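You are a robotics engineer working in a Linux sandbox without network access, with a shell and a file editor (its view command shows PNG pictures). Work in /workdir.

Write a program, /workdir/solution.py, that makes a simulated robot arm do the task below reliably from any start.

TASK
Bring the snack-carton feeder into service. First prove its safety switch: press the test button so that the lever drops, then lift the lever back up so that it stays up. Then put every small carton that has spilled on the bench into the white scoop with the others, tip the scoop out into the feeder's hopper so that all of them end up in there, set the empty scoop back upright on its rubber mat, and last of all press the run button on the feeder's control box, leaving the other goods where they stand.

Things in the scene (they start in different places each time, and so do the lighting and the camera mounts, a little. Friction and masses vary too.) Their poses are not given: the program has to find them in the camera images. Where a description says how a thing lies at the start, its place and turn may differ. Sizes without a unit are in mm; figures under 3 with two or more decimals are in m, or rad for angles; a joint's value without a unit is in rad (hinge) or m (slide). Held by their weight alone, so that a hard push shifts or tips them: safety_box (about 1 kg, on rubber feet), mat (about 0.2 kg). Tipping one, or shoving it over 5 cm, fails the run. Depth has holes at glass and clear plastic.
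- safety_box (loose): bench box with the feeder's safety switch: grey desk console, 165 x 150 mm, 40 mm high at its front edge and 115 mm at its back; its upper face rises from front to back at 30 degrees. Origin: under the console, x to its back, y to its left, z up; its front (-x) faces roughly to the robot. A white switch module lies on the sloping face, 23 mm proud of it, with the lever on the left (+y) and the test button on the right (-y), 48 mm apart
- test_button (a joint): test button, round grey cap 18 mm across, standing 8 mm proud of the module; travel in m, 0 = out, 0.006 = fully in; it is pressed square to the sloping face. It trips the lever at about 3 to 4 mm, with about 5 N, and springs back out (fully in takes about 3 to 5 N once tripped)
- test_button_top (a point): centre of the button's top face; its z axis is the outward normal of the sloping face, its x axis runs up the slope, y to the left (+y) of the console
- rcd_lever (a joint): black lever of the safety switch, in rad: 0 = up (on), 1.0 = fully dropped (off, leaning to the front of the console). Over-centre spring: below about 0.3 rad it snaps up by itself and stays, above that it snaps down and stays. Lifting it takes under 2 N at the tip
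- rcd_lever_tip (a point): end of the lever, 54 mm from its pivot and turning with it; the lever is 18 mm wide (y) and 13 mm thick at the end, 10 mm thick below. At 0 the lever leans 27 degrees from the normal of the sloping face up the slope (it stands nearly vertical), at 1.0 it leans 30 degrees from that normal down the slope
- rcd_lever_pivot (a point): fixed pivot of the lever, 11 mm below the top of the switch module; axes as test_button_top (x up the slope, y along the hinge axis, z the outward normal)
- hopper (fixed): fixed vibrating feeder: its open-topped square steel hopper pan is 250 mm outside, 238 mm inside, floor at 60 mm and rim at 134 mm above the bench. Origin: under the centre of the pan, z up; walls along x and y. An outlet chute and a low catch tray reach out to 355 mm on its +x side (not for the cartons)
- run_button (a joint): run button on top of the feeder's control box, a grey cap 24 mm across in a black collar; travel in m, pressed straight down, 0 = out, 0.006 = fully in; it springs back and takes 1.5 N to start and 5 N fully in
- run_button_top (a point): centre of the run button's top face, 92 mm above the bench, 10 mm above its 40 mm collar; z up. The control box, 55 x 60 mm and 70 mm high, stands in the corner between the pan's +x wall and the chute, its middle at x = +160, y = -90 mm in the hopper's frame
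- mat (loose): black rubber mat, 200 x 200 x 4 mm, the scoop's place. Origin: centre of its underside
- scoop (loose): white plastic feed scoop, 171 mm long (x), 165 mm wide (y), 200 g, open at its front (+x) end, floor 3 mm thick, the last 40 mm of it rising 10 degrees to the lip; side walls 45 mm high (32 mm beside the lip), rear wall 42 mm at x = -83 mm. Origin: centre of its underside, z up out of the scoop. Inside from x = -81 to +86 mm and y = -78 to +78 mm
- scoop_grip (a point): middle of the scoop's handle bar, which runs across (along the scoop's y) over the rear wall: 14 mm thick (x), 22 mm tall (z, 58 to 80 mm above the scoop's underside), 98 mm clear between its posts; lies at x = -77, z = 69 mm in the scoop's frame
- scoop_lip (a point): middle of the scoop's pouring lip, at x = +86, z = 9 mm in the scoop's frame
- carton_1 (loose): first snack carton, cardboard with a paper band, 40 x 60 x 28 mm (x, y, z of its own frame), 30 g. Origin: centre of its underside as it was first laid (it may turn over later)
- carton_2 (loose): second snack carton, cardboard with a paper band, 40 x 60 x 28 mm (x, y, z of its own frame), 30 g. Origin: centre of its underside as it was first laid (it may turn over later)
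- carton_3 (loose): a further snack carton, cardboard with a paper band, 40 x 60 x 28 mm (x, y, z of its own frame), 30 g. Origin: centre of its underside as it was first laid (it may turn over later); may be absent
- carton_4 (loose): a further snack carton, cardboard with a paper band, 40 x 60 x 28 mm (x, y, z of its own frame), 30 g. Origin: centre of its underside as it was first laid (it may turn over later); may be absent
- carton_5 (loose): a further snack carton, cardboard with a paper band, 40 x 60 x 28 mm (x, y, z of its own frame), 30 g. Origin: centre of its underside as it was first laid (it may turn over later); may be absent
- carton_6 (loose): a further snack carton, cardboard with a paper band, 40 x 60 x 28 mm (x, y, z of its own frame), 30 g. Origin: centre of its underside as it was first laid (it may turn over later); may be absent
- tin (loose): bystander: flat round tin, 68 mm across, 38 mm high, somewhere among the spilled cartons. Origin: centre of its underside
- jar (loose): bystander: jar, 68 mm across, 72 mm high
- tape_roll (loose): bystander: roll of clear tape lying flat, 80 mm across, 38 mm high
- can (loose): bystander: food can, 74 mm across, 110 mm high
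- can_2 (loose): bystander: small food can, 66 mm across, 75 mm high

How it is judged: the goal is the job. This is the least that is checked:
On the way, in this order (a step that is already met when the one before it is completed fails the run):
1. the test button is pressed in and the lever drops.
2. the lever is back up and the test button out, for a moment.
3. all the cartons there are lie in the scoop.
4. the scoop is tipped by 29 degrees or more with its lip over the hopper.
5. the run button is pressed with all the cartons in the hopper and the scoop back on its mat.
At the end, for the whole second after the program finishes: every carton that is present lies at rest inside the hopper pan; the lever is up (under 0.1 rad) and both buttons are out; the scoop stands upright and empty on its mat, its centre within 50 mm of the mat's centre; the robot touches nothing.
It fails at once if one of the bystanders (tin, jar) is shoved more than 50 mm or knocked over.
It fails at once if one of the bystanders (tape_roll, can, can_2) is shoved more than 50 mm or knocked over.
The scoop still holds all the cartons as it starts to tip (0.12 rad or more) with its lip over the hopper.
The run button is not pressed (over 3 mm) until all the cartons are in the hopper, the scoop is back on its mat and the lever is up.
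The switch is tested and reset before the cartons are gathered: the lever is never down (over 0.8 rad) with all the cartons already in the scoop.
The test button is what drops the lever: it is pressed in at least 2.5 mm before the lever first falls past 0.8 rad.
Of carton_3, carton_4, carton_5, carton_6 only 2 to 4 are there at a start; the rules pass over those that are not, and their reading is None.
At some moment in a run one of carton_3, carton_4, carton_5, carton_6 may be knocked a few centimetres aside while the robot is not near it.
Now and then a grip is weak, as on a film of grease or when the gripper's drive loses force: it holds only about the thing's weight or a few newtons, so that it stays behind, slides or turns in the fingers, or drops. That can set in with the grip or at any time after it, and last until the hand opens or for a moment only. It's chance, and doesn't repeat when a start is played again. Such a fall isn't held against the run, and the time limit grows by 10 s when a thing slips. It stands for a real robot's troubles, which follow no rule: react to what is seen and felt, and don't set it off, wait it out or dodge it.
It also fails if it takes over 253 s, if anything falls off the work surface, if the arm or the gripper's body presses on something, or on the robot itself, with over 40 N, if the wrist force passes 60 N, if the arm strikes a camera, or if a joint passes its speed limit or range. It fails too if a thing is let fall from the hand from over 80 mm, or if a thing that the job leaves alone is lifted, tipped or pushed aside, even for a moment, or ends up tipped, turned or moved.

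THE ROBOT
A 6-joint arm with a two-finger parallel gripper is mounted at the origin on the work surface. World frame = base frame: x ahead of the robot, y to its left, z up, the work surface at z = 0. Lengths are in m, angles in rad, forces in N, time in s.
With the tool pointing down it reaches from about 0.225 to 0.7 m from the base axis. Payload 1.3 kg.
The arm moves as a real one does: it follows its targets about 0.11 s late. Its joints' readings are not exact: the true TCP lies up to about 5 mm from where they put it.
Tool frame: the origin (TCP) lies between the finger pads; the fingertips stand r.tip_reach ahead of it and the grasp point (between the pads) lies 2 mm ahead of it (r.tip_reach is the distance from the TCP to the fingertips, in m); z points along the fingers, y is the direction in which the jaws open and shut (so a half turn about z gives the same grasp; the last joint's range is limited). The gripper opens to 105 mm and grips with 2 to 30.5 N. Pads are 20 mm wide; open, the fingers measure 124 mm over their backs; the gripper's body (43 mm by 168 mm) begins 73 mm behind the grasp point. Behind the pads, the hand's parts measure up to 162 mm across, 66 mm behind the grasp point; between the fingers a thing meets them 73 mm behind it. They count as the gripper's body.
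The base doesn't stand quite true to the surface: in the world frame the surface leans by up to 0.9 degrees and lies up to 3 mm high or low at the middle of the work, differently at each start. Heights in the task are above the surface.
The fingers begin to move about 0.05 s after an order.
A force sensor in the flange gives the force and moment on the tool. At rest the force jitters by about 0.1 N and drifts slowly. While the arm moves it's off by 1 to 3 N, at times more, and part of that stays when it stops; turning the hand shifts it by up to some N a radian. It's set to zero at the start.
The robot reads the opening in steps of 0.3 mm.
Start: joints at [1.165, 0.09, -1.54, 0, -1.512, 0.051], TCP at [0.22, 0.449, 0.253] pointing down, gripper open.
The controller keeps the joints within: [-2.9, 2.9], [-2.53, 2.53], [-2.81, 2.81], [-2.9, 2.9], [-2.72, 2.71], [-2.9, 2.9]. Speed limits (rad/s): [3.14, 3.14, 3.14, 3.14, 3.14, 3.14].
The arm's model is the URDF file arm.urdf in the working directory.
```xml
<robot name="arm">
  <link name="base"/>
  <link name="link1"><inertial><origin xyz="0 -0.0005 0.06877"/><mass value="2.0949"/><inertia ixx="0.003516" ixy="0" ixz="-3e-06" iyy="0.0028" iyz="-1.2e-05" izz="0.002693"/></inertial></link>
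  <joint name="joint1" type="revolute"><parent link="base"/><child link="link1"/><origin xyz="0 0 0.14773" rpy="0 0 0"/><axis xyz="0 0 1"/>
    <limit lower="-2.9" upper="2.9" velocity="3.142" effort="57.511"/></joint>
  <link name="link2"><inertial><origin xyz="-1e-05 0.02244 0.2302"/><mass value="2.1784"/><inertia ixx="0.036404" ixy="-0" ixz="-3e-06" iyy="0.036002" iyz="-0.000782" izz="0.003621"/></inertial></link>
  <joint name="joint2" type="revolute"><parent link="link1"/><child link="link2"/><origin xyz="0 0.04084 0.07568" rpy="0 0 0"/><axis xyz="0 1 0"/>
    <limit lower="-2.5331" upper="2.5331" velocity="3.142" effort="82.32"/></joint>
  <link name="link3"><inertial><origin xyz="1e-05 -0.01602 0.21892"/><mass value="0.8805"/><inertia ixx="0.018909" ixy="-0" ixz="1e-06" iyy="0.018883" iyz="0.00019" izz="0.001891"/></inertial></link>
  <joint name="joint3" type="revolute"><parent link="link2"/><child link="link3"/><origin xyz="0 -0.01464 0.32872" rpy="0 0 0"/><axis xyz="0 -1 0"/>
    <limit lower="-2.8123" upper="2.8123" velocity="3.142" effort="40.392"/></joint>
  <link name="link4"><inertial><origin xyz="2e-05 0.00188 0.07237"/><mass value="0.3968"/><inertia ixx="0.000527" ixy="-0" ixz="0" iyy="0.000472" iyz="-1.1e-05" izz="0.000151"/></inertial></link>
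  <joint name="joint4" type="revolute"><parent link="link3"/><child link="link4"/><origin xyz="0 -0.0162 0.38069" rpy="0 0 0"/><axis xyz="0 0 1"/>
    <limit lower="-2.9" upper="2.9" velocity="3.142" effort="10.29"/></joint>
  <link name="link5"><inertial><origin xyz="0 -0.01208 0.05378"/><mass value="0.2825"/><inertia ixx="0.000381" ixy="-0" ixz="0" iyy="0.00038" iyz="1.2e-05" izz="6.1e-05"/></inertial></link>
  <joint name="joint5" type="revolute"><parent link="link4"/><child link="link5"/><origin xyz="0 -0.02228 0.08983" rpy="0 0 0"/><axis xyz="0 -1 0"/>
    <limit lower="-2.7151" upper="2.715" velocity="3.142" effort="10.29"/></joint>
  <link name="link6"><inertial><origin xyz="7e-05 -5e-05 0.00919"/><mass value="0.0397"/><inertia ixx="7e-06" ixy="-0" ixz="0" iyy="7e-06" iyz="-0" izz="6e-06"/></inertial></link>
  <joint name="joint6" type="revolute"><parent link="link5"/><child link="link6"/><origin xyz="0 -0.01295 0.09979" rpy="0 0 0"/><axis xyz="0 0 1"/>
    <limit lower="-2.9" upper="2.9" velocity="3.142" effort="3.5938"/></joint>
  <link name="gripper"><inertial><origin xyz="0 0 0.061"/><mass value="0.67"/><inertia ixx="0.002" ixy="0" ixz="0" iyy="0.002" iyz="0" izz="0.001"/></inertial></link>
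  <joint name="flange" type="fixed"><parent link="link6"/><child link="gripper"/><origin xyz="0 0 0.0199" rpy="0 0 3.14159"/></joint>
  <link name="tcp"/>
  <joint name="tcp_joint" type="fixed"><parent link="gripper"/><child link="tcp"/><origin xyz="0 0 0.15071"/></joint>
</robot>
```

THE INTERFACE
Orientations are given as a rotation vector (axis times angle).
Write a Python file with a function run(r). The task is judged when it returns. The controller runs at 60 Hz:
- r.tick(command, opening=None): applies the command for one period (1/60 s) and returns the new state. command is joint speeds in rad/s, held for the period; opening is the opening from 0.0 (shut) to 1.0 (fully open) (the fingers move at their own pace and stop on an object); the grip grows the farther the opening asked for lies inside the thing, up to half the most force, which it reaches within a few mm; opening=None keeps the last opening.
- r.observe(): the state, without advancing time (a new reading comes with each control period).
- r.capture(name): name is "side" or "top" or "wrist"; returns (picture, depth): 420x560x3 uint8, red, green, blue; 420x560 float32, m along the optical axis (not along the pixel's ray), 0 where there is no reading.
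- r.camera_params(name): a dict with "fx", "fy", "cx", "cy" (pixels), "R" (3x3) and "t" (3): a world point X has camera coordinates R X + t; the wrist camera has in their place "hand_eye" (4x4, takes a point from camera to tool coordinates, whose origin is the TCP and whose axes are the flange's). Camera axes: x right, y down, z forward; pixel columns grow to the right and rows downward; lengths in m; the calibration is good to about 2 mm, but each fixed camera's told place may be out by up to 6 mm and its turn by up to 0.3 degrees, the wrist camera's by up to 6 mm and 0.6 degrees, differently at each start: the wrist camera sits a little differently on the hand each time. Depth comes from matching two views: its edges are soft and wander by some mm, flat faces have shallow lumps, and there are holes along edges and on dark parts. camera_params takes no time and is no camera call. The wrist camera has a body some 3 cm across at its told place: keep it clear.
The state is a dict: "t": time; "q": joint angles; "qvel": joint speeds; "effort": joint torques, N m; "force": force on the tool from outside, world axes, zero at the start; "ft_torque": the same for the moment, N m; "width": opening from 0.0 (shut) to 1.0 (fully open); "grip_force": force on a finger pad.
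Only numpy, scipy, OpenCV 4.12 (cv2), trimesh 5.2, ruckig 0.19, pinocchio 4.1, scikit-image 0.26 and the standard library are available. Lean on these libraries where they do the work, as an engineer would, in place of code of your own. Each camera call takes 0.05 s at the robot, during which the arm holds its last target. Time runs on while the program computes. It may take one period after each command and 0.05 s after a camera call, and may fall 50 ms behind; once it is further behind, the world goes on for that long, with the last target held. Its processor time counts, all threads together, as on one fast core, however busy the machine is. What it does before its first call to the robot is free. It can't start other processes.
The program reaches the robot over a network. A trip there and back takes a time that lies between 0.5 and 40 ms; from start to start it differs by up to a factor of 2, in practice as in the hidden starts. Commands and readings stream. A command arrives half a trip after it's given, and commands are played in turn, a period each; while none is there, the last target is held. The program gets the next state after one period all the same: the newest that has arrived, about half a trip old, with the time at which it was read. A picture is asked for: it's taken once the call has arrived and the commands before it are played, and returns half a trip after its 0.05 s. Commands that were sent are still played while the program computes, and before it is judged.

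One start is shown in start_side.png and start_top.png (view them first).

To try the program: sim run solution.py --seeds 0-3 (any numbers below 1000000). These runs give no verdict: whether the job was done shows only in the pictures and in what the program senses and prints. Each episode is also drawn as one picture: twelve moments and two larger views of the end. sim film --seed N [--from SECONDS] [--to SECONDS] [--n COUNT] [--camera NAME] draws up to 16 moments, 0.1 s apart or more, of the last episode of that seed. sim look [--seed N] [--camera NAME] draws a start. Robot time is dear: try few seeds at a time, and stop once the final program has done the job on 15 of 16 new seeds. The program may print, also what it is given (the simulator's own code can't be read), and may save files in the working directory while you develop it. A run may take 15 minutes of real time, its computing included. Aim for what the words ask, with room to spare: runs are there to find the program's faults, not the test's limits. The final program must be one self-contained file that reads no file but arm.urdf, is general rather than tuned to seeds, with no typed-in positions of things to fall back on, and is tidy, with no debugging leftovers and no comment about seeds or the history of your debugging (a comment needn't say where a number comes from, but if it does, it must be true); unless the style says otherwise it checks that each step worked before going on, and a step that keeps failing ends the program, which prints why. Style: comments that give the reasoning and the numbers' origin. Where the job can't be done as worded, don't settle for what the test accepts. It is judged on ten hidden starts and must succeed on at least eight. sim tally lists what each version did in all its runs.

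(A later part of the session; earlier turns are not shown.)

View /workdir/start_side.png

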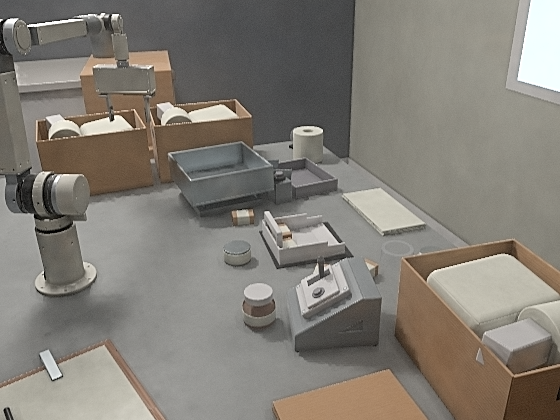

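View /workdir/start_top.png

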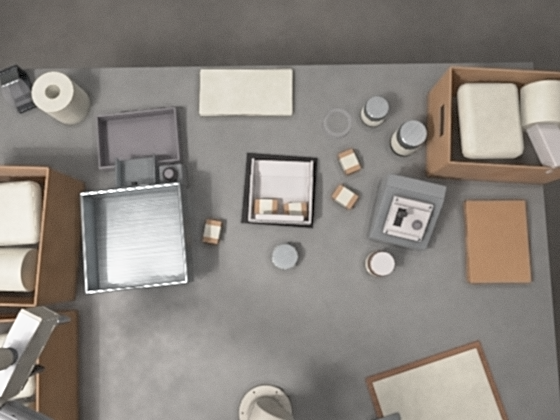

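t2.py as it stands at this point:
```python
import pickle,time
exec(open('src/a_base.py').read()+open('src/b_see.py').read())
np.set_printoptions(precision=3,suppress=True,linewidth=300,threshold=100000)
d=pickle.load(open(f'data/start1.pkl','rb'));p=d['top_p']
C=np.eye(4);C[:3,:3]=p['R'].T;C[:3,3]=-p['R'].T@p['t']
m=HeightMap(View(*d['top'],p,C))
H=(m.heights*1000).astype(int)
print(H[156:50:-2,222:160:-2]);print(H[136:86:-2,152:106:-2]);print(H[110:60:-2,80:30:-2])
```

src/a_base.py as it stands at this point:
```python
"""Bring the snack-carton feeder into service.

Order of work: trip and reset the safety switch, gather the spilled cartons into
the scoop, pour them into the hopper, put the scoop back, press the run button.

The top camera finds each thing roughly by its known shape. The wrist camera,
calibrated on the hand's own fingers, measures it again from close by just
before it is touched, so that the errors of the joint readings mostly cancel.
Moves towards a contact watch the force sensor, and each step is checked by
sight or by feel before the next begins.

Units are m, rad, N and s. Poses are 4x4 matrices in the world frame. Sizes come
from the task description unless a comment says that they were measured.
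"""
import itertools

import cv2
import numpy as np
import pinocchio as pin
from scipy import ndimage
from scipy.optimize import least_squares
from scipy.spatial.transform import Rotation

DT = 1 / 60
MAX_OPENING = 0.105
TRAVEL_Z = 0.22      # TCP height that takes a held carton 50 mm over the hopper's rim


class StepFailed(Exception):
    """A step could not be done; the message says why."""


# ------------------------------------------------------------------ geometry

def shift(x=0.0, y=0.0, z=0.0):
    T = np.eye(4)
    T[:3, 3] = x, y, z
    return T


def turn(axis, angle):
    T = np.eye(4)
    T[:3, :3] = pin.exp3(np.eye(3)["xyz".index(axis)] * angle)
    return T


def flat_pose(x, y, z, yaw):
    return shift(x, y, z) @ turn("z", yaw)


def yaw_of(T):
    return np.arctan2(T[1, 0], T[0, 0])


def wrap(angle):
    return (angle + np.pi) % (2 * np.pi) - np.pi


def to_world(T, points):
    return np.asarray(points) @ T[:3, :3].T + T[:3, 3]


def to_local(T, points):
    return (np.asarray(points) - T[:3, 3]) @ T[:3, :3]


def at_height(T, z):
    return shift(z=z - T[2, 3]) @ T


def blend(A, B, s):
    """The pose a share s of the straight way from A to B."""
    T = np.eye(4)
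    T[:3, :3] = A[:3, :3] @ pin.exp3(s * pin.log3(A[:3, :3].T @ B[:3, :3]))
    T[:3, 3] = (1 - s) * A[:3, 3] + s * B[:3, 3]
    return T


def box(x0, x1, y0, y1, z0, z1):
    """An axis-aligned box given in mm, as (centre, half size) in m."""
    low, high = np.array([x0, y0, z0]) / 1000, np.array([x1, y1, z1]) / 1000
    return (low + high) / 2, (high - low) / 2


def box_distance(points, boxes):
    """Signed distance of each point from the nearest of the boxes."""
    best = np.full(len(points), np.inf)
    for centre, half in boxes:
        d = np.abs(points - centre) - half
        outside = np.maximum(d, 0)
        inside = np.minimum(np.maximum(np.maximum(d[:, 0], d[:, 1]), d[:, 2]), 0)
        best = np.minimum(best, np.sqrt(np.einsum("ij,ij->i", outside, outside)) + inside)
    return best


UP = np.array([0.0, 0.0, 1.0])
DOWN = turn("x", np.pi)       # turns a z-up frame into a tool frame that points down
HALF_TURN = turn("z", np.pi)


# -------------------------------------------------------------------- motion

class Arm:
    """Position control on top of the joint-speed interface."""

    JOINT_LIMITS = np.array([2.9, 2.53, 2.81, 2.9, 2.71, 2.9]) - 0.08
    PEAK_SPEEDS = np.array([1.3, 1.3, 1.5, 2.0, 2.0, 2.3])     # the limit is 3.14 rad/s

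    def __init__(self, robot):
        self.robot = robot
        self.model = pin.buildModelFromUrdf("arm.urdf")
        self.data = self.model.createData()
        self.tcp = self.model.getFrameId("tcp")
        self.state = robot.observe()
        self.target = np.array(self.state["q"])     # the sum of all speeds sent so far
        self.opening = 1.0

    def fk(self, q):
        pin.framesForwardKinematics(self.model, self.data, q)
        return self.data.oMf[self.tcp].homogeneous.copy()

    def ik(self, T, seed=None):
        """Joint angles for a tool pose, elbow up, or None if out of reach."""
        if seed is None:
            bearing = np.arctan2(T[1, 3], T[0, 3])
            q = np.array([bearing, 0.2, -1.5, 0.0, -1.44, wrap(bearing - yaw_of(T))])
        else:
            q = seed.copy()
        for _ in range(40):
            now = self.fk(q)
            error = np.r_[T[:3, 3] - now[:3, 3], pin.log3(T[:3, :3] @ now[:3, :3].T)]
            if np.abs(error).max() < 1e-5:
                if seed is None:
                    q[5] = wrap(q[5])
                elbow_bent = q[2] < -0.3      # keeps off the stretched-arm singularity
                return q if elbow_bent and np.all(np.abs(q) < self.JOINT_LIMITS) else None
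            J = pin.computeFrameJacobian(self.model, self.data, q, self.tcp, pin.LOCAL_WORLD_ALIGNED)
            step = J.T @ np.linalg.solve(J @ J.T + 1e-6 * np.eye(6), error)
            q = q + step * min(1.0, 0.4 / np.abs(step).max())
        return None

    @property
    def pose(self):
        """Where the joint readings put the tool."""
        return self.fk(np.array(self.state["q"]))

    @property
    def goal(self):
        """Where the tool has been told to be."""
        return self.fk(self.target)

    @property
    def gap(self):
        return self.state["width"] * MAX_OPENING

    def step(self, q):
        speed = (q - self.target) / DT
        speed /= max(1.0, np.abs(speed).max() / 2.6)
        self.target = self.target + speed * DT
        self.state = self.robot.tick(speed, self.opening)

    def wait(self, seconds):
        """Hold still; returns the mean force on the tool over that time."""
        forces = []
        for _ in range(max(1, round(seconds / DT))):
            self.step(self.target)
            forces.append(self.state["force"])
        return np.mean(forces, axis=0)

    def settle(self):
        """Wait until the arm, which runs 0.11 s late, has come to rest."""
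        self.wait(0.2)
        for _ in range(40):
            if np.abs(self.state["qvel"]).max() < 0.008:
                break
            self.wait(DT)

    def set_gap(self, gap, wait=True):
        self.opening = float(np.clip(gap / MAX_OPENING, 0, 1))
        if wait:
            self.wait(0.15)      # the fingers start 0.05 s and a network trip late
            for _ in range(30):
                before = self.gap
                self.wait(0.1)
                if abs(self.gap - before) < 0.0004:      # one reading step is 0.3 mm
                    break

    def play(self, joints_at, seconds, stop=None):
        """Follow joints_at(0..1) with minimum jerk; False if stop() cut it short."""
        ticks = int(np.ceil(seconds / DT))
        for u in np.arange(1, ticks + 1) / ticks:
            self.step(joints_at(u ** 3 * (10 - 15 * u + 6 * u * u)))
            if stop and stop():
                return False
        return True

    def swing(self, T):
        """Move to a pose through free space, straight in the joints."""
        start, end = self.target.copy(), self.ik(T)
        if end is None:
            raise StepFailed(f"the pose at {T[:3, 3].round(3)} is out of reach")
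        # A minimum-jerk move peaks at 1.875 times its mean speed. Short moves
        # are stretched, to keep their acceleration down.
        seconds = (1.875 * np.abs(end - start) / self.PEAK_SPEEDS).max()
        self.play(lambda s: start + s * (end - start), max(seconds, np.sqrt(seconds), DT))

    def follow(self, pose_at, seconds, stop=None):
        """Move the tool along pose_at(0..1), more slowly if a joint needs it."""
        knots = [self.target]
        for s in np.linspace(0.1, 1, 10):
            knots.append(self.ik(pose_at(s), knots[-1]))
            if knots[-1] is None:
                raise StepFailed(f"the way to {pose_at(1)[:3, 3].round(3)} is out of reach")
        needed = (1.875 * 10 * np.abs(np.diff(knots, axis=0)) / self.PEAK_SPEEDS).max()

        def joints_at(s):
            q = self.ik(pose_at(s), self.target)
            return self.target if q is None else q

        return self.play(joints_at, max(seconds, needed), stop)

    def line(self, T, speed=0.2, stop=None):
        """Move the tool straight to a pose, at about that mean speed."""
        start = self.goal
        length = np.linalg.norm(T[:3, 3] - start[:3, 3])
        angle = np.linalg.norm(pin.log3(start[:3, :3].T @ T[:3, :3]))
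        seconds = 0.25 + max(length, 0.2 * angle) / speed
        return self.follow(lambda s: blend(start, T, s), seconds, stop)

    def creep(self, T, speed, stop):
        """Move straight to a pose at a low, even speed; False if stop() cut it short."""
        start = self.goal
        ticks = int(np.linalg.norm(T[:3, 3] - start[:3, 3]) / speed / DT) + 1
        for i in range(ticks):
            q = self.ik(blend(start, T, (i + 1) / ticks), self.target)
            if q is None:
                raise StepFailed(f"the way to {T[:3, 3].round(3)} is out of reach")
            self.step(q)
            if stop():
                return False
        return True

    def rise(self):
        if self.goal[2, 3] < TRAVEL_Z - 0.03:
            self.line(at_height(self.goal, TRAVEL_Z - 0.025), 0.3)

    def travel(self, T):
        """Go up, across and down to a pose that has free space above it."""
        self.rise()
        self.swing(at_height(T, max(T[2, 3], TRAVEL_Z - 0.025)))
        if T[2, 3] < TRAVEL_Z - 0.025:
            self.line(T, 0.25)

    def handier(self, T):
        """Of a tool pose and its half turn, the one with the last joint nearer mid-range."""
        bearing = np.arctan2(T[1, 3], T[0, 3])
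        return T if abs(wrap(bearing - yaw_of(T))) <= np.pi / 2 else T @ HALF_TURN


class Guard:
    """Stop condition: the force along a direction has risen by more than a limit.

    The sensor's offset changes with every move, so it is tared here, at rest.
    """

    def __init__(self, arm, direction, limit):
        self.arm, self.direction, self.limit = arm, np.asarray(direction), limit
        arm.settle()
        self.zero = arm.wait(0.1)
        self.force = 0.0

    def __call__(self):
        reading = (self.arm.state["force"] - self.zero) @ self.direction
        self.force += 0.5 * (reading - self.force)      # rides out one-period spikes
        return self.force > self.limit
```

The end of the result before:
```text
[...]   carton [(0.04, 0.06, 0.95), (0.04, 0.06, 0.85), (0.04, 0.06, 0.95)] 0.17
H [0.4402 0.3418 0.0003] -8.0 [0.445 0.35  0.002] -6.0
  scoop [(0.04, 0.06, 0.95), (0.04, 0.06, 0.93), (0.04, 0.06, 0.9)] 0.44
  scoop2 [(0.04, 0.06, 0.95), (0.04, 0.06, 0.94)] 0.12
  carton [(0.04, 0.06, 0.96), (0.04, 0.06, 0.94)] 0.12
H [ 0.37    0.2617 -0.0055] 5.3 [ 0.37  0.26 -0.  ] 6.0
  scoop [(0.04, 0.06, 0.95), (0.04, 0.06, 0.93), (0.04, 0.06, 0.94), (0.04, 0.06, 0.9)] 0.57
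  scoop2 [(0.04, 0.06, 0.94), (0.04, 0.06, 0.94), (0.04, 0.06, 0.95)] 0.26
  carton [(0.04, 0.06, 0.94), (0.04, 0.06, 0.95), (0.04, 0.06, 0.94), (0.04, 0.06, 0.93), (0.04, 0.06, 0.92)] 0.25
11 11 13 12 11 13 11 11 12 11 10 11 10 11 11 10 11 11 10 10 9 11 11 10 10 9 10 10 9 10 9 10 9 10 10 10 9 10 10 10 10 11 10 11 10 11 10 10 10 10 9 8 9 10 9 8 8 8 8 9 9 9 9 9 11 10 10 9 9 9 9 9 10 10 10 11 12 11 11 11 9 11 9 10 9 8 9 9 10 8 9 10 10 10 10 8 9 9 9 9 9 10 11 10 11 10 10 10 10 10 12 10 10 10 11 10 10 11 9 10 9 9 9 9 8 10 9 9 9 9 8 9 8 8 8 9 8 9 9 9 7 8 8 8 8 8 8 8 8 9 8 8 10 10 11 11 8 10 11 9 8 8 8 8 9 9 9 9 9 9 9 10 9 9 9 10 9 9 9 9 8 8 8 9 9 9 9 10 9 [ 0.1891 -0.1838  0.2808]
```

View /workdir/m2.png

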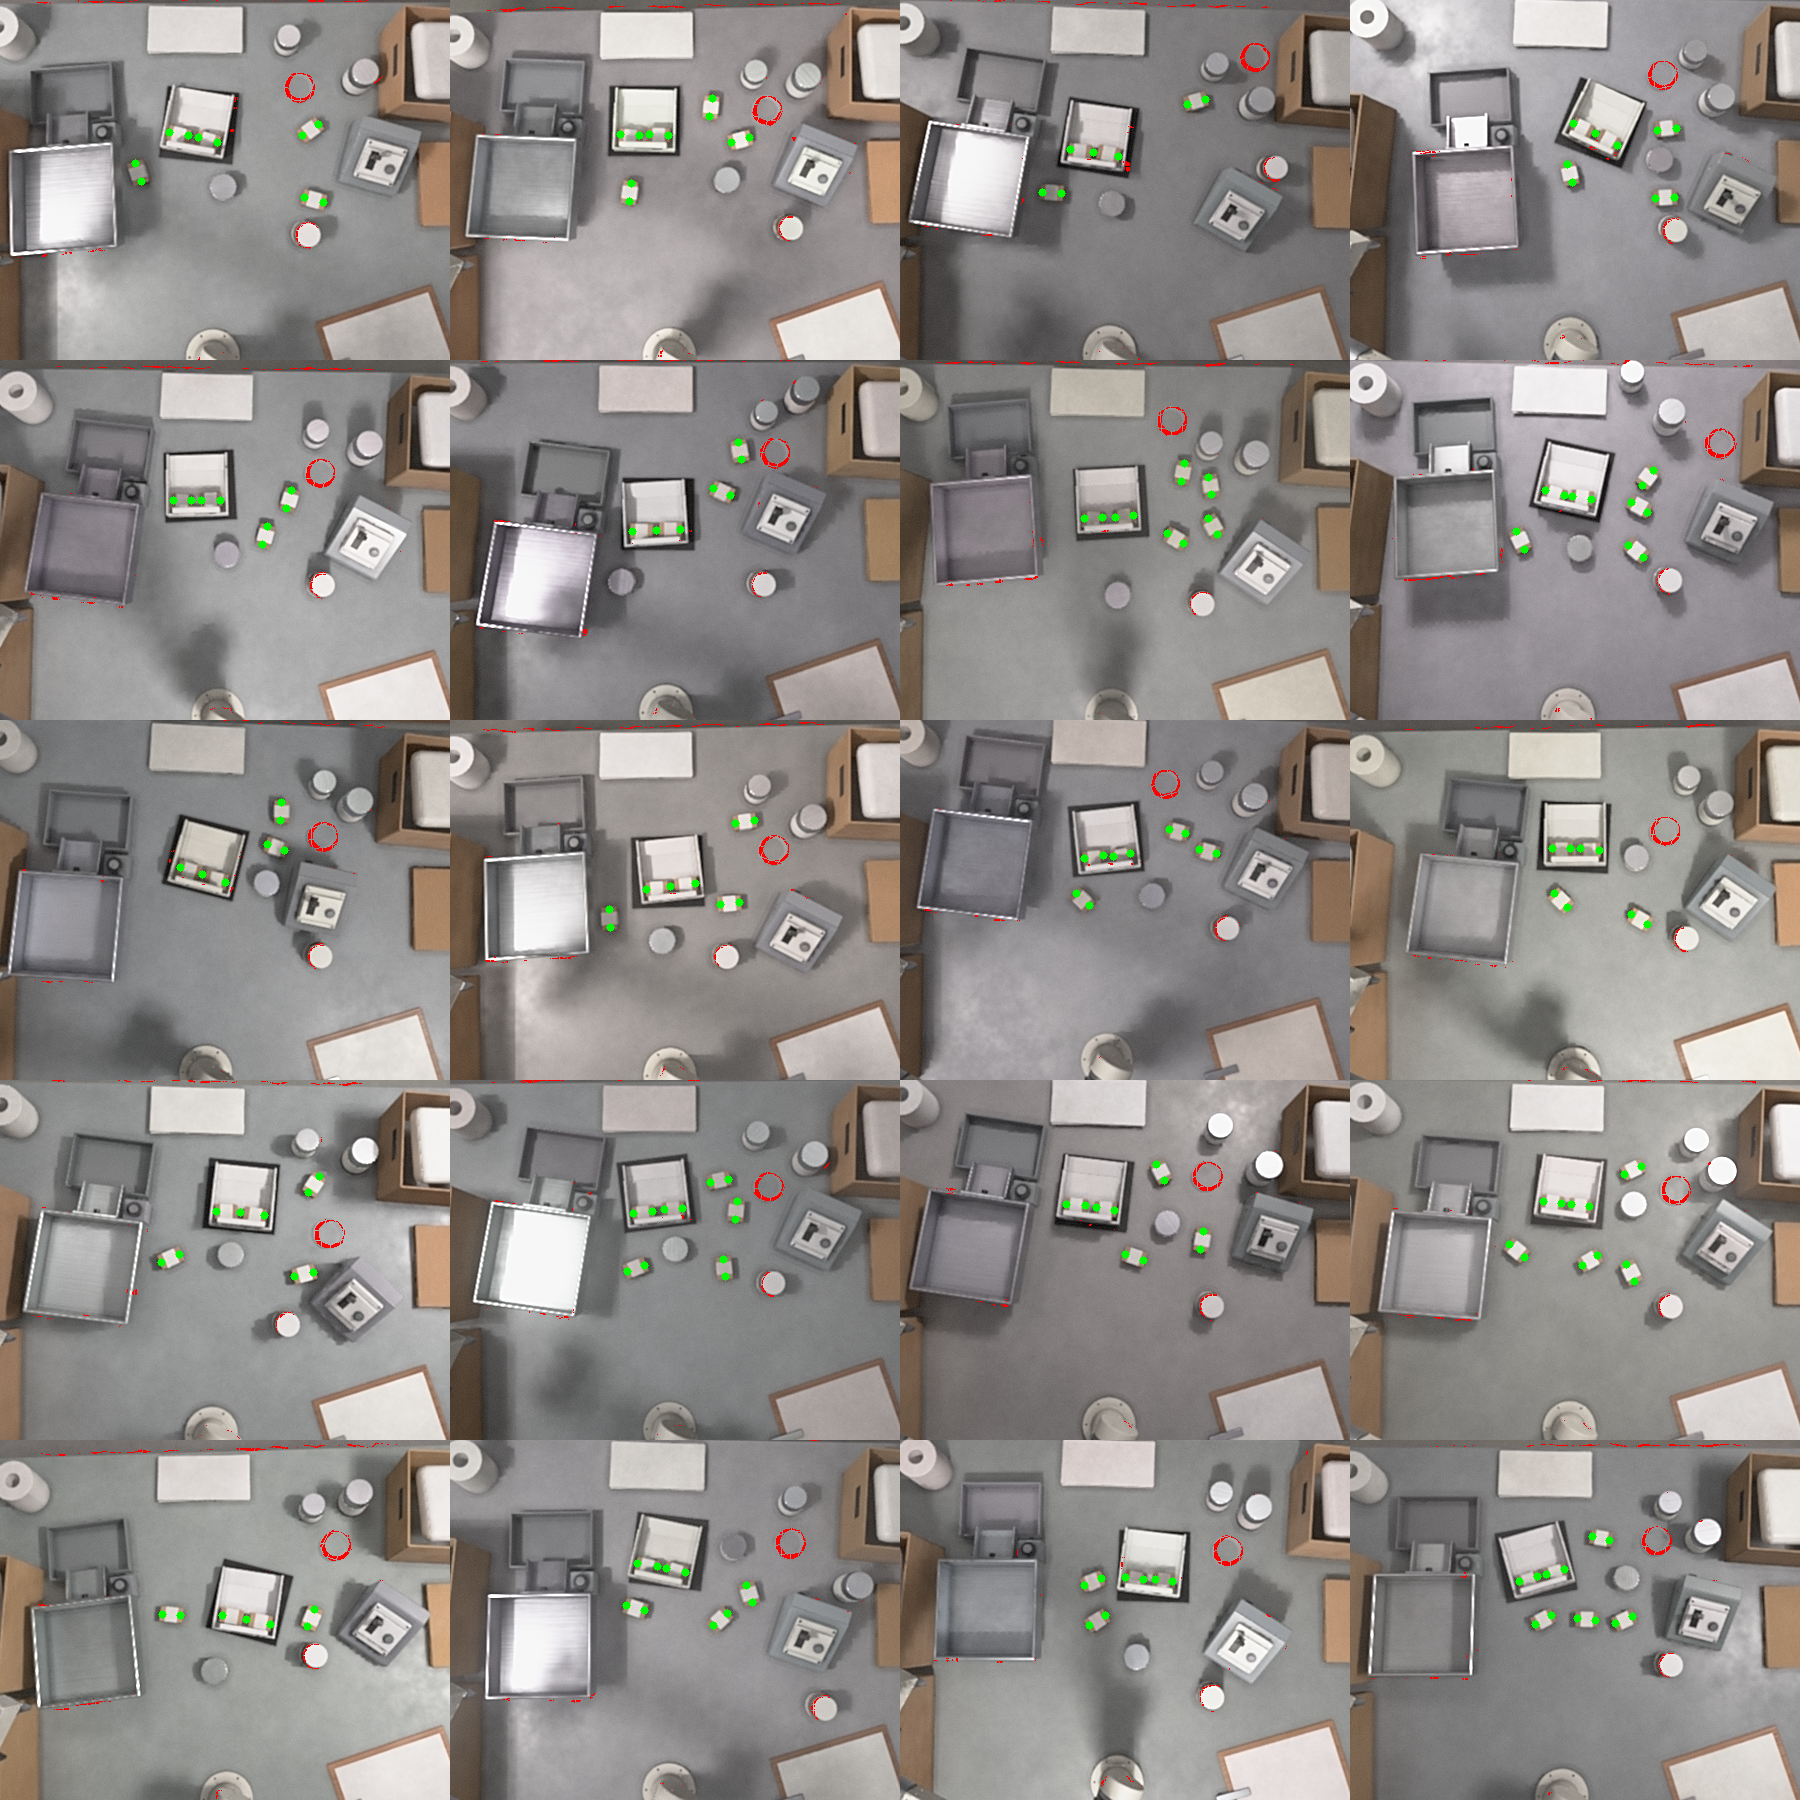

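```bash
cd /workdir; python - <<'E'
s=open('src/a_base.py').read()
s=s.replace("TRAVEL_Z = 0.22      # TCP height that takes a held carton 50 mm over the hopper's rim","TRAVEL_Z = 0.195     # TCP height that clears the hopper's rim and the switch's lever")
a=s.index("    def rise(self)");b=s.index("class Guard")
s=s[:a]+'''    def travel(self, T):
        """Go up, across and down to a pose that has free space above it."""
        if self.goal[2, 3] < TRAVEL_Z - 0.005:
            self.line(at_height(self.goal, TRAVEL_Z), 0.3)
        self.swing(at_height(T, max(T[2, 3], TRAVEL_Z)))
        if T[2, 3] < TRAVEL_Z:
            self.line(T, 0.25)

    def nearest(self, poses):
        """The pose that the joints reach with the least turning."""
        joints = [self.ik(T) for T in poses]
        return poses[np.argmin([np.inf if q is None else np.abs(q - self.target).max() for q in joints])]


'''+s[b:]
s=s.replace('''    def set_gap(''','''    def trim(self):
        """In free space, take out the 1 to 3 mm by which the joints stop off their targets."""
        self.settle()
        wanted, actual = self.target, np.array(self.state["q"])
        self.target = actual
        self.play(lambda s: actual + s * (wanted - actual), 0.05)

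    def set_gap(''')
s=s.replace("# the sum of all speeds sent so far","# advances with every speed sent")
open('src/a_base.py','w').write(s)
E
cat > src/c_plan.py <<'E'
# ------------------------------------------------------------ grasp planning

GRIP_DEPTH = 0.006      # TCP below a carton's top: the fingertips end 8 mm above a flat one's bottom
FINGER = 0.0095         # a finger's thickness, (124 - 105) / 2

# In the tool frame, drawn out backwards so as to cover the way in as well:
# the finger slides, the gripper's body and the wrist camera.
HAND = [box(-19, 19, -81, 81, -300, -64), box(-22, 22, -84, 84, -300, -71), box(20, 94, -33, 7, -300, -110)]


def fingers(gap):
    inner = 500 * gap
    return [box(-10, 10, inner, inner + 10, -300, 14), box(-10, 10, -inner - 10, -inner, -300, 14)]


class Grasp:
    """A way to take a carton.

    lengthwise: the jaws span its longer side. skew: the jaws are turned off its
    axis, and square it up as they shut. lean: the hand tilts about the jaw axis,
    which keeps the pads flat. slide: the pads sit off its middle. play: the room
    between each open pad and the carton.
    """

    def __init__(self, carton, lengthwise, skew, lean, slide, play, flip):
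        self.carton = carton
        self.span = carton.length if lengthwise else carton.width
        self.gap = self.span / np.cos(skew) + 0.02 * abs(np.tan(skew)) + 2 * play
        self.on_carton = (turn("z", (not lengthwise) * np.pi / 2 + flip * np.pi)
                          @ shift(slide, 0, -GRIP_DEPTH) @ DOWN @ turn("y", lean))
        self.pose = carton.top @ turn("z", skew) @ self.on_carton
        # Only an upright hand across the short side fits between the scoop's walls.
        self.fits_scoop = not lengthwise and lean == 0
        self.cost = (3 * (not self.fits_scoop) + 6 * abs(skew) + 3 * abs(lean)
                     + 70 * abs(slide) + 0.004 / play)

    def room(self, obstacles):
        """The least clearance. The fingers need less of it than the body, as they
        are what the camera is calibrated on. Two stray points are forgiven."""
        local = to_local(self.pose, obstacles)
        room = np.minimum(box_distance(local, HAND) - 0.003, box_distance(local, fingers(self.gap)))
        return np.partition(np.r_[room, 1, 1, 1], 2)[2]


def obstacles_around(view, carton, known):
    """Points of everything near a carton, but for the carton and what it lies on."""
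    outline = np.zeros(view.valid.shape, np.uint8)
    cv2.fillConvexPoly(outline, cv2.convexHull(view.pixels(carton.corners(0.004)).astype(np.int32)), 1)
    own = (outline > 0) & (to_local(carton.top, view.points)[..., 2] < 0.005)
    foot = to_world(carton.top, [0, 0, -carton.height])
    points = np.vstack([view.points[view.valid & ~own], view.clear_things(foot, 0.1, 6), known])
    return thin_out(points[within(to_local(carton.top, points), box(-170, 170, -170, 170, -19, 300))], 0.004)


def plan_grasp(arm, carton, obstacles):
    """The plainest grasp with 4 mm to spare, or else the roomiest; None if none is free."""
    options = itertools.product((False, True), np.radians([0, -10, 10, -20, 20]),
                                np.radians([0, -15, 15, -30, 30]), (0, -0.009, 0.009), (0.010, 0.005), (0, 1))
    bearing = np.arctan2(carton.top[1, 3], carton.top[0, 3])
    best, most_room = None, 0.0
    for grasp in sorted((Grasp(carton, *option) for option in options),
                        key=lambda g: g.cost + 0.1 * abs(wrap(bearing - yaw_of(g.pose)))):
        room = grasp.room(obstacles)
        if room > most_room and all(arm.ik(T) is not None for T in (grasp.pose, backed_off(grasp.pose))):
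            best, most_room = grasp, room
            if room > 0.004:
                break
    return best


def backed_off(T):
    """The tool pose moved back along its fingers up to the travelling height."""
    return T @ shift(z=min((TRAVEL_Z - T[2, 3]) / T[2, 2], -0.05))


def free_slot(scoop, cartons, carton):
    """Where in the scoop the next carton goes: (x to come down at, x to end at, y), or None.

    Cartons are laid crosswise in two files, like the two that are there. The rear
    finger needs room in front of the last one of a file; sliding back afterwards
    closes up the file, so that a third row lies well short of the lip.
    """
    side = 0.078 - 0.011 - carton.length / 2
    outlines = [to_local(scoop, c.corners()) for c in cartons]
    slots = []
    for y in (-side, side):
        file = [o for o in outlines if o[:, 1].min() < y + carton.length / 2 and o[:, 1].max() > y - carton.length / 2]
        front = max([o[:, 0].max() for o in file], default=-0.064)
        # The handle's posts stop the first row at x = -70 mm.
        slack = max(front + 0.070 - sum(np.ptp(o[:, 0]) for o in file), 0) if file else 0
        x = front + 0.004 + FINGER + carton.width / 2
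        slots.append((x, x - slack, y))
    # With its middle past x = 72 mm a carton would come down too near the lip.
    return min(slots) if min(slots)[0] < 0.072 else None


E
cat > src/d_job.py <<'E'
# ------------------------------------------------------------------- the job

ACROSS = turn("z", -np.pi / 2) @ DOWN      # tool down, with the jaws along a thing's x
# The TCP goes 4 mm below the bar's middle: the pads then span the bar's whole
# height, which is what bears the load's moment, and stay 9 mm over the rear wall.
SCOOP_GRASP = shift(-0.077, 0, 0.065) @ ACROSS
LIP = shift(0.086, 0, 0.009)
IN_SCOOP = box(-81, 80, -70, 70, 0, 55)            # where a carton's centre may be
IN_HOPPER = box(-119, 119, -119, 119, 50, 150)


class Job:
    def __init__(self, robot):
        self.robot = robot
        self.arm = Arm(robot)
        self.wrist = robot.camera_params("wrist")
        told = np.array(self.wrist["hand_eye"])
        self.hand_eye = shift(*-finger_offset(View(*robot.capture("wrist"), self.wrist, told))) @ told
        self.look_from_top()
        self.hopper = self.relief.match(HOPPER_PATCHES, "hopper")
        self.scoop = self.relief.match(SCOOP_PATCHES, "scoop")
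        self.console = self.relief.match(CONSOLE_PATCHES, "safety box")
        self.home = None                        # the scoop's pose on its mat
        self.fixtures = np.empty((0, 3))        # points of tall things that stay put
        self.false_spots = []                   # cardboard-coloured, but no carton

    def say(self, text):
        print(f"{self.arm.state['t']:6.1f} s  {text}")

    # ---- looking

    def look_from_top(self):
        params = self.robot.camera_params("top")
        world = np.eye(4)
        world[:3, :3], world[:3, 3] = params["R"], params["t"]
        self.top = View(*self.robot.capture("top"), params, np.linalg.inv(world))
        self.relief = HeightMap(self.top)

    def survey(self):
        """Swing the arm out of the top camera's way; returns the cardboard on the bench."""
        self.arm.travel(turn("z", 1.25) @ shift(0.27, 0, 0.28) @ DOWN)
        self.arm.wait(0.1)
        self.look_from_top()
        return [spot for spot in cardboard_spots(self.top, self.relief)
                if all(np.linalg.norm(spot - false) > 0.012 for false in self.false_spots)]

    def look(self, T=None):
        """A wrist view, from pose T if given, with the hand itself masked out."""
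        if T is not None:
            self.arm.travel(T)
        self.arm.settle()
        tool = self.arm.pose
        view = View(*self.robot.capture("wrist"), self.wrist, tool @ self.hand_eye)
        local = to_local(tool, view.points)
        hand = np.any([within(local, (centre, half + 0.004)) for centre, half in HAND + fingers(self.arm.gap)], axis=0)
        view.valid &= ~ndimage.binary_dilation(hand & view.valid, iterations=4)
        return view

    def remember_fixtures(self, view, thing, region):
        points = view.points[view.valid]
        self.fixtures = np.vstack([self.fixtures, thin_out(points[within(to_local(thing, points), region)], 0.004)])

    def look_at_hopper(self):
        view = self.look(self.hopper @ shift(0, 0, 0.27) @ DOWN)
        self.hopper = locate_hopper(view, self.hopper)
        return view

    def look_at_scoop(self):
        """Update the scoop's pose; returns the cartons in it and those just beside it."""
        over = self.scoop @ shift(-0.01, 0, 0.19) @ ACROSS
        self.arm.travel(self.arm.nearest([over, over @ HALF_TURN]))
        self.arm.set_gap(MAX_OPENING)
        view = self.look()
        self.scoop = locate_scoop(view, self.scoop)
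        cartons = find_cartons(view, self.scoop[:3, 3], 0.14)
        inside = [c for c in cartons if within(to_local(self.scoop, c.centre), IN_SCOOP)]
        return inside, [c for c in cartons if c not in inside]

    # ---- buttons and lever

    def press(self, button):
        """Press a button with the shut fingertips. Returns how far it was felt to give."""
        arm, normal = self.arm, button[:3, 2]

        def tip_at(height):
            return button @ shift(z=height + self.robot.tip_reach) @ DOWN

        arm.set_gap(0)
        arm.line(tip_at(0.05))
        arm.line(tip_at(0.006), 0.1)
        arm.trim()
        # Either button is fully in at 5 N, so 7.5 N means that it has bottomed out.
        guard, trace = Guard(arm, normal, 7.5), []

        def bottomed():
            trace.append((arm.pose[:3, 3] @ normal, guard.force))
            return guard()

        arm.creep(tip_at(-0.009), 0.006, bottomed)
        arm.wait(0.2)
        deepest = arm.pose[:3, 3] @ normal
        arm.line(tip_at(0.06), 0.12)
        return max([height for height, force in trace if force > 1.2], default=deepest) - deepest

    def lift_lever(self, module):
        """Push the lever up the slope with the side of the shut fingers."""
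        arm = self.arm
        pivot = module @ shift(0.003, 0.024, -0.011)      # x as measured from the raised lever's end

        def side_at(x, z):
            return pivot @ shift(x - 0.010, 0, z + self.robot.tip_reach) @ DOWN

        # The dropped lever reaches to x = -33 mm. Level with the fingertips, 35 mm
        # over the pivot, its lower face is at x = 1 mm when it snaps over and at
        # 12 mm when it is up. Stopping between the two never jams it on its stop.
        arm.set_gap(0)
        arm.line(side_at(-0.043, 0.075))
        arm.line(side_at(-0.043, 0.035), 0.1)
        arm.trim()
        arm.creep(side_at(0.008, 0.035), 0.035, Guard(arm, -module[:3, 0], 5.0))
        arm.wait(0.2)
        arm.line(side_at(-0.03, 0.08), 0.12)

    def prove_switch(self):
        # The module sits on the console's 30 degree face, about here (measured).
        module = self.console @ shift(-0.023, 0, 0.098) @ turn("y", -np.pi / 6)

        def inspect():
            """Up, the lever's end is 28 mm above the module's middle; dropped, 24 mm below."""
            nonlocal module
            self.arm.line(module @ shift(-0.015, 0, 0.11) @ DOWN)
            view = self.look()
            module = locate_switch(view, module)
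            return view, lever_tip(view, module)[0]

        self.arm.travel(module @ shift(-0.015, 0, 0.125) @ DOWN)
        self.remember_fixtures(inspect()[0], self.console, box(-100, 100, -95, 95, 50, 160))
        for _ in range(3):
            # The button is 5 mm down the slope from the module's middle (measured).
            travel = self.press(module @ shift(-0.005, -0.024, 0.008))
            if inspect()[1] < -0.015:
                break
        else:
            raise StepFailed("the test button does not drop the lever")
        self.say(f"the lever dropped; the test button gave {1000 * travel:.1f} mm")
        for _ in range(3):
            self.lift_lever(module)
            if inspect()[1] > 0.023:
                break
        else:
            raise StepFailed("the lever does not stay up")
        self.say("the lever is up again")

    def start_feeder(self):
        for _ in range(3):
            # In this turn the hand's broad side lies along the pan's wall.
            guess = self.hopper @ shift(0.160, -0.090, 0.092)
            view = self.look(guess @ shift(-0.01, 0, 0.105) @ DOWN)
            travel = self.press(level_face(view, guess, box(-22, 22, -22, 22, -6, 7), (0.024, 0.024), "run button"))
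            if travel > 0.004:
                self.say(f"the run button gave {1000 * travel:.1f} mm")
                self.arm.line(at_height(self.arm.goal, TRAVEL_Z))
                self.arm.settle()
                return
        raise StepFailed("the run button does not go in")

    # ---- cartons

    def pick(self, spot):
        """Take the carton nearest to a spot. Returns the grasp, or None if it failed."""
        arm = self.arm
        bearing = np.arctan2(spot[1], spot[0])
        over = turn("z", bearing) @ shift(np.clip(np.hypot(*spot[:2]), 0.24, 0.68), 0, max(TRAVEL_Z, spot[2] + 0.12))
        arm.travel(over @ DOWN)
        arm.set_gap(MAX_OPENING)
        view = self.look()
        cartons = find_cartons(view, self.relief.ground(spot), 0.045)
        if not cartons:
            self.say(f"no carton at {spot[:2].round(2)}")
            self.false_spots.append(spot)
            return None
        carton = min(cartons, key=lambda c: np.linalg.norm(c.centre - spot))
        grasp = plan_grasp(arm, carton, obstacles_around(view, carton, self.fixtures))
        if grasp is None:
            self.say(f"no room for the hand at the carton at {spot[:2].round(2)}")
            return None
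        arm.set_gap(grasp.gap, wait=False)
        arm.swing(backed_off(grasp.pose))
        arm.line(grasp.pose @ shift(z=-0.035))
        arm.trim()
        if arm.line(grasp.pose, 0.05, Guard(arm, -grasp.pose[:3, 2], 6.0)):
            arm.wait(0.1)
            arm.set_gap(0)
            if abs(arm.gap - grasp.span) < 0.005:
                return grasp
        self.say(f"missed the carton; the jaws are {1000 * arm.gap:.0f} mm apart")
        arm.set_gap(grasp.gap)
        arm.line(backed_off(grasp.pose))
        return None

    def carry(self, grasp, top):
        """Carry the held carton to 35 mm above a pose for its top face.

        Returns the tool pose that would set it down there, or None if it was lost.
        """
        arm, height = self.arm, grasp.carton.height
        end = arm.nearest([top @ half @ grasp.on_carton for half in (np.eye(4), HALF_TURN)])

        def lost():
            return arm.gap < grasp.span - 0.006

        # It is carried no higher than need be, so that a slip is only a short fall:
        # 25 mm over all that is under the carton, 20 mm over all under the hand's body.
        path = np.linspace(arm.goal[:3, 3], end[:3, 3], 15)
        z = max(self.relief.tallest(path, 0.06) + height + 0.025, self.relief.tallest(path, 0.125) - 0.04,
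                end[2, 3] + 0.035, arm.goal[2, 3] + 0.035)
        if not grasp.fits_scoop:
            z = max(z, self.relief.tallest(path, 0.15) - 0.01)      # a leaning hand hangs lower
        lifted = arm.goal @ shift(z=(z - arm.goal[2, 3]) / arm.goal[2, 2])
        for T in (lifted, at_height(end, z), shift(z=0.035) @ end):
            if not arm.line(T, 0.2, lost):
                self.say("the carton slipped out of the fingers")
                arm.set_gap(grasp.gap)
                return None
        return end

    def set_down(self, grasp, top, push=np.zeros(3)):
        """Lay the held carton with its top face at a pose, then slide it by `push`."""
        arm = self.arm
        end = self.carry(grasp, top)
        if end is None:
            return False
        arm.trim()
        if arm.line(end, 0.04, Guard(arm, UP, 4.0)) and push.any():
            arm.line(shift(*push) @ end, 0.05)
        arm.wait(0.1)
        arm.set_gap(arm.gap + 0.005)      # no wider, or the neighbours get pushed about
        arm.line(arm.goal @ shift(z=-0.04), 0.15)
        return True

    def clear_place(self, near):
        """The nearest patch of bare bench with room for the hand in any turn."""
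        relief = self.relief
        taken = relief.heights > 0.012
        glass = self.top.clear_things(relief.ground(near), 0.35, 2)
        cells = np.round((glass[:, :2] - relief.CORNER) / relief.CELL).astype(int)
        taken[tuple(np.clip(cells, 0, np.array(relief.SHAPE) - 1).T)] = True
        reach = np.linalg.norm(relief.places, axis=2)
        good = ((ndimage.distance_transform_edt(~taken) * relief.CELL > 0.075)
                & (ndimage.distance_transform_edt(relief.heights < 0.07) * relief.CELL > 0.115)
                & (reach > 0.27) & (reach < 0.62))
        if not good.any():
            raise StepFailed("there is no bare bench on which to change the grip")
        places = relief.places[good]
        return relief.ground(places[np.argmin(np.linalg.norm(places - near[:2], axis=1))])

    def load(self, spot, inside):
        """Try once to move the carton at a spot into the scoop, which holds `inside`."""
        grasp = self.pick(spot)
        if grasp and not grasp.fits_scoop:
            self.say("moving a hemmed-in carton into the open, to change the grip")
            place = self.clear_place(spot) + UP * (grasp.carton.height + 0.001)
            moved = self.set_down(grasp, flat_pose(*place, yaw_of(grasp.carton.top)))
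            grasp = self.pick(place) if moved else None
        if grasp is None:
            return
        slot = free_slot(self.scoop, inside, grasp.carton) if grasp.fits_scoop else None
        if slot is None:
            place = self.clear_place(spot) + UP * (grasp.carton.height + 0.001)
            self.set_down(grasp, flat_pose(*place, yaw_of(grasp.carton.top)))
            return

        def top_at(x):
            """1.5 mm over the floor, which rises by 10 degrees from x = 46 mm on."""
            floor = 0.003 + max(x + grasp.carton.width / 2 - 0.046, 0) * np.tan(np.radians(10))
            return self.scoop @ shift(x, slot[2], floor + 0.0015 + grasp.carton.height)

        self.set_down(grasp, top_at(slot[0]), (top_at(slot[1]) - top_at(slot[0]))[:3, 3])

    def gather(self):
        """Fill the scoop until no carton is seen outside it. Returns how many it holds."""
        tried = []
        for _ in range(12):
            inside, beside = self.look_at_scoop()
            if self.home is None:
                self.home = self.scoop
            spots = [c.centre for c in beside] + [
                s for s in self.survey() if not within(to_local(self.scoop, s), box(-95, 95, -90, 90, -20, 100))]
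            self.say(f"{len(inside)} cartons are in the scoop")
            if not spots:
                return len(inside)
            # Whatever has been tried least comes first: taking others may make room for it.
            spot = min(spots, key=lambda s: (sum(np.linalg.norm(s - t) < 0.05 for t in tried), -s[1]))
            tried.append(spot)
            self.load(spot, inside)
        raise StepFailed("cartons still lie outside the scoop after many tries")

    # ---- scoop

    def grip_scoop(self):
        arm, grasp = self.arm, self.scoop @ SCOOP_GRASP
        arm.set_gap(0.034, wait=False)
        arm.travel(grasp @ shift(z=-0.04))
        arm.trim()
        if arm.line(grasp, 0.05, Guard(arm, UP, 6.0)):
            arm.wait(0.1)
            arm.set_gap(0)
        return abs(arm.gap - 0.014) < 0.003

    def pouring(self, tilt, lip_height=0.1):
        """Tool pose with the scoop tilted and its lip over the pan, clear of the near wall."""
        side = np.sign(to_local(self.hopper, self.home[:3, 3])[1])
        clearing = HOPPER_RIM + 0.016 + 0.009 / np.cos(tilt) - (0.069 if tilt > 0 else 0.17) * np.tan(tilt)
        return (self.hopper @ turn("z", -side * np.pi / 2) @ shift(-0.05, 0, max(clearing, lip_height))
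                @ turn("y", tilt) @ np.linalg.inv(LIP) @ SCOOP_GRASP)

    def pour(self):
        arm = self.arm
        self.grip_scoop()
        self.look()
        start = self.pouring(-0.05)
        arm.line(shift(z=0.015) @ arm.goal, 0.03)
        self.look()
        up = at_height(self.scoop @ shift(-0.077, 0, 0.065) @ turn("y", -0.05) @ ACROSS, start[2, 3])
        arm.line(up, 0.12)
        arm.line(start, 0.15)
        self.look()
        arm.follow(lambda s: self.pouring(-0.05 + s * 1.05), 4.0)
        arm.line(self.pouring(1.0, 0.14), 0.05)
        self.look()
        arm.follow(lambda s: self.pouring(1.0 - s * 1.05, 0.14), 1.8)
        arm.line(up, 0.2)
        arm.line(self.home @ shift(z=0.02) @ SCOOP_GRASP, 0.15)
        self.look()
        arm.creep(self.home @ shift(z=-0.003) @ SCOOP_GRASP, 0.02, Guard(arm, UP, 3.0))
        arm.set_gap(0.034)
        arm.line(shift(z=0.05) @ arm.goal)

    def do(self):
        self.remember_fixtures(self.look_at_hopper(), self.hopper, box(-135, 200, -135, 135, 66, 145))
        self.prove_switch()
        self.gather()
        self.pour()
        print(self.look_at_scoop(), len(find_cartons(self.look_at_hopper(), self.hopper[:3, 3] + UP * .06, 0.16)))
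        self.start_feeder()


def run(r):
    cv2.setNumThreads(1)      # processor time counts, all threads together
    try:
        Job(r).do()
        print("Done: the feeder is in service.")
    except StepFailed as reason:
        print(f"Stopped: {reason}.")
E
cat > src/z_dev.py <<'E'


_run = run
def run(r):
    import pickle, traceback
    np.set_printoptions(precision=4, suppress=True, linewidth=200)
    L = dict(ticks=[], views=[])
    class P:
        tip_reach = r.tip_reach
        def observe(s): return r.observe()
        def camera_params(s, n): return r.camera_params(n)
        def capture(s, n): return r.capture(n)
        def tick(s, c, o=None):
            if 'inject' in globals(): o = inject(o, L['ticks'][-1][0] if L['ticks'] else None)
            st = r.tick(c, o); L['ticks'].append((st, o)); return st
    vi = View.__init__
    def init(s, *a):
        L['views'].append((L['ticks'][-1][0]['t'] if L['ticks'] else 0, a)); vi(s, *a)
    View.__init__ = init
    global plan_grasp, free_slot
    pg, fs = plan_grasp, free_slot
    def plan_grasp(arm, c, o):
        g = pg(arm, c, o)
        print('    grasp', c.centre, c.width, c.length, g and (round(g.cost, 2), g.span, round(g.room(o), 4), round(g.pose[2, 2], 2))); return g
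    def free_slot(s, cs, c):
        o = fs(s, cs, c); print('    slot', o and np.array(o), [tuple(int(v) for v in to_local(s, k.centre) * 1000) for k in cs]); return o
    try: _run(P())
    except Exception: print(traceback.format_exc())
    k = int(abs(r.camera_params('top')['t'][0]) * 1e6); print('LOG', k)
    pickle.dump(L, open(f'data/log_{k}.pkl', 'wb'))
E
cat > go.sh <<'E'
cd /workdir; cat src/[a-d]_*.py > solution.py; cat solution.py src/z_dev.py $2 > dev.py
sim run dev.py --seeds $1 | tee o.txt | grep -v -e drawn -e LOG
python - <<'P'
import re,os
for s,k in re.findall(r'seed (\d+): .*?LOG (\d+)',open('o.txt').read(),re.S): os.rename(f'data/log_{k}.pkl',f'data/log{s}.pkl')
P
grep drawn o.txt | tail -1
E
time bash go.sh 6-7
```

```text
seed 6: ran (27.98 s, 0.56 s of it while the program computed)
  peaks (forces smoothed over 0.04 s; joint_speed as a share of its limit): {'wrist_N': 7.84, 'joint_speed': 0.41}
  printed:
      10.8 s  the lever dropped; the test button gave 6.3 mm
    Stopped: the lever does not stay up.
seed 7: ran (28.26 s, 0.51 s of it while the program computed)
  peaks (forces smoothed over 0.04 s; joint_speed as a share of its limit): {'wrist_N': 8.98, 'joint_speed': 0.41}
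  printed:
      10.9 s  the lever dropped; the test button gave 4.8 mm
    Stopped: the lever does not stay up.
2 run
seed 7 drawn, picture: /workdir/pics/film_30_7.png

real	0m25.248s
user	0m0.056s
sys	0m0.016s
```

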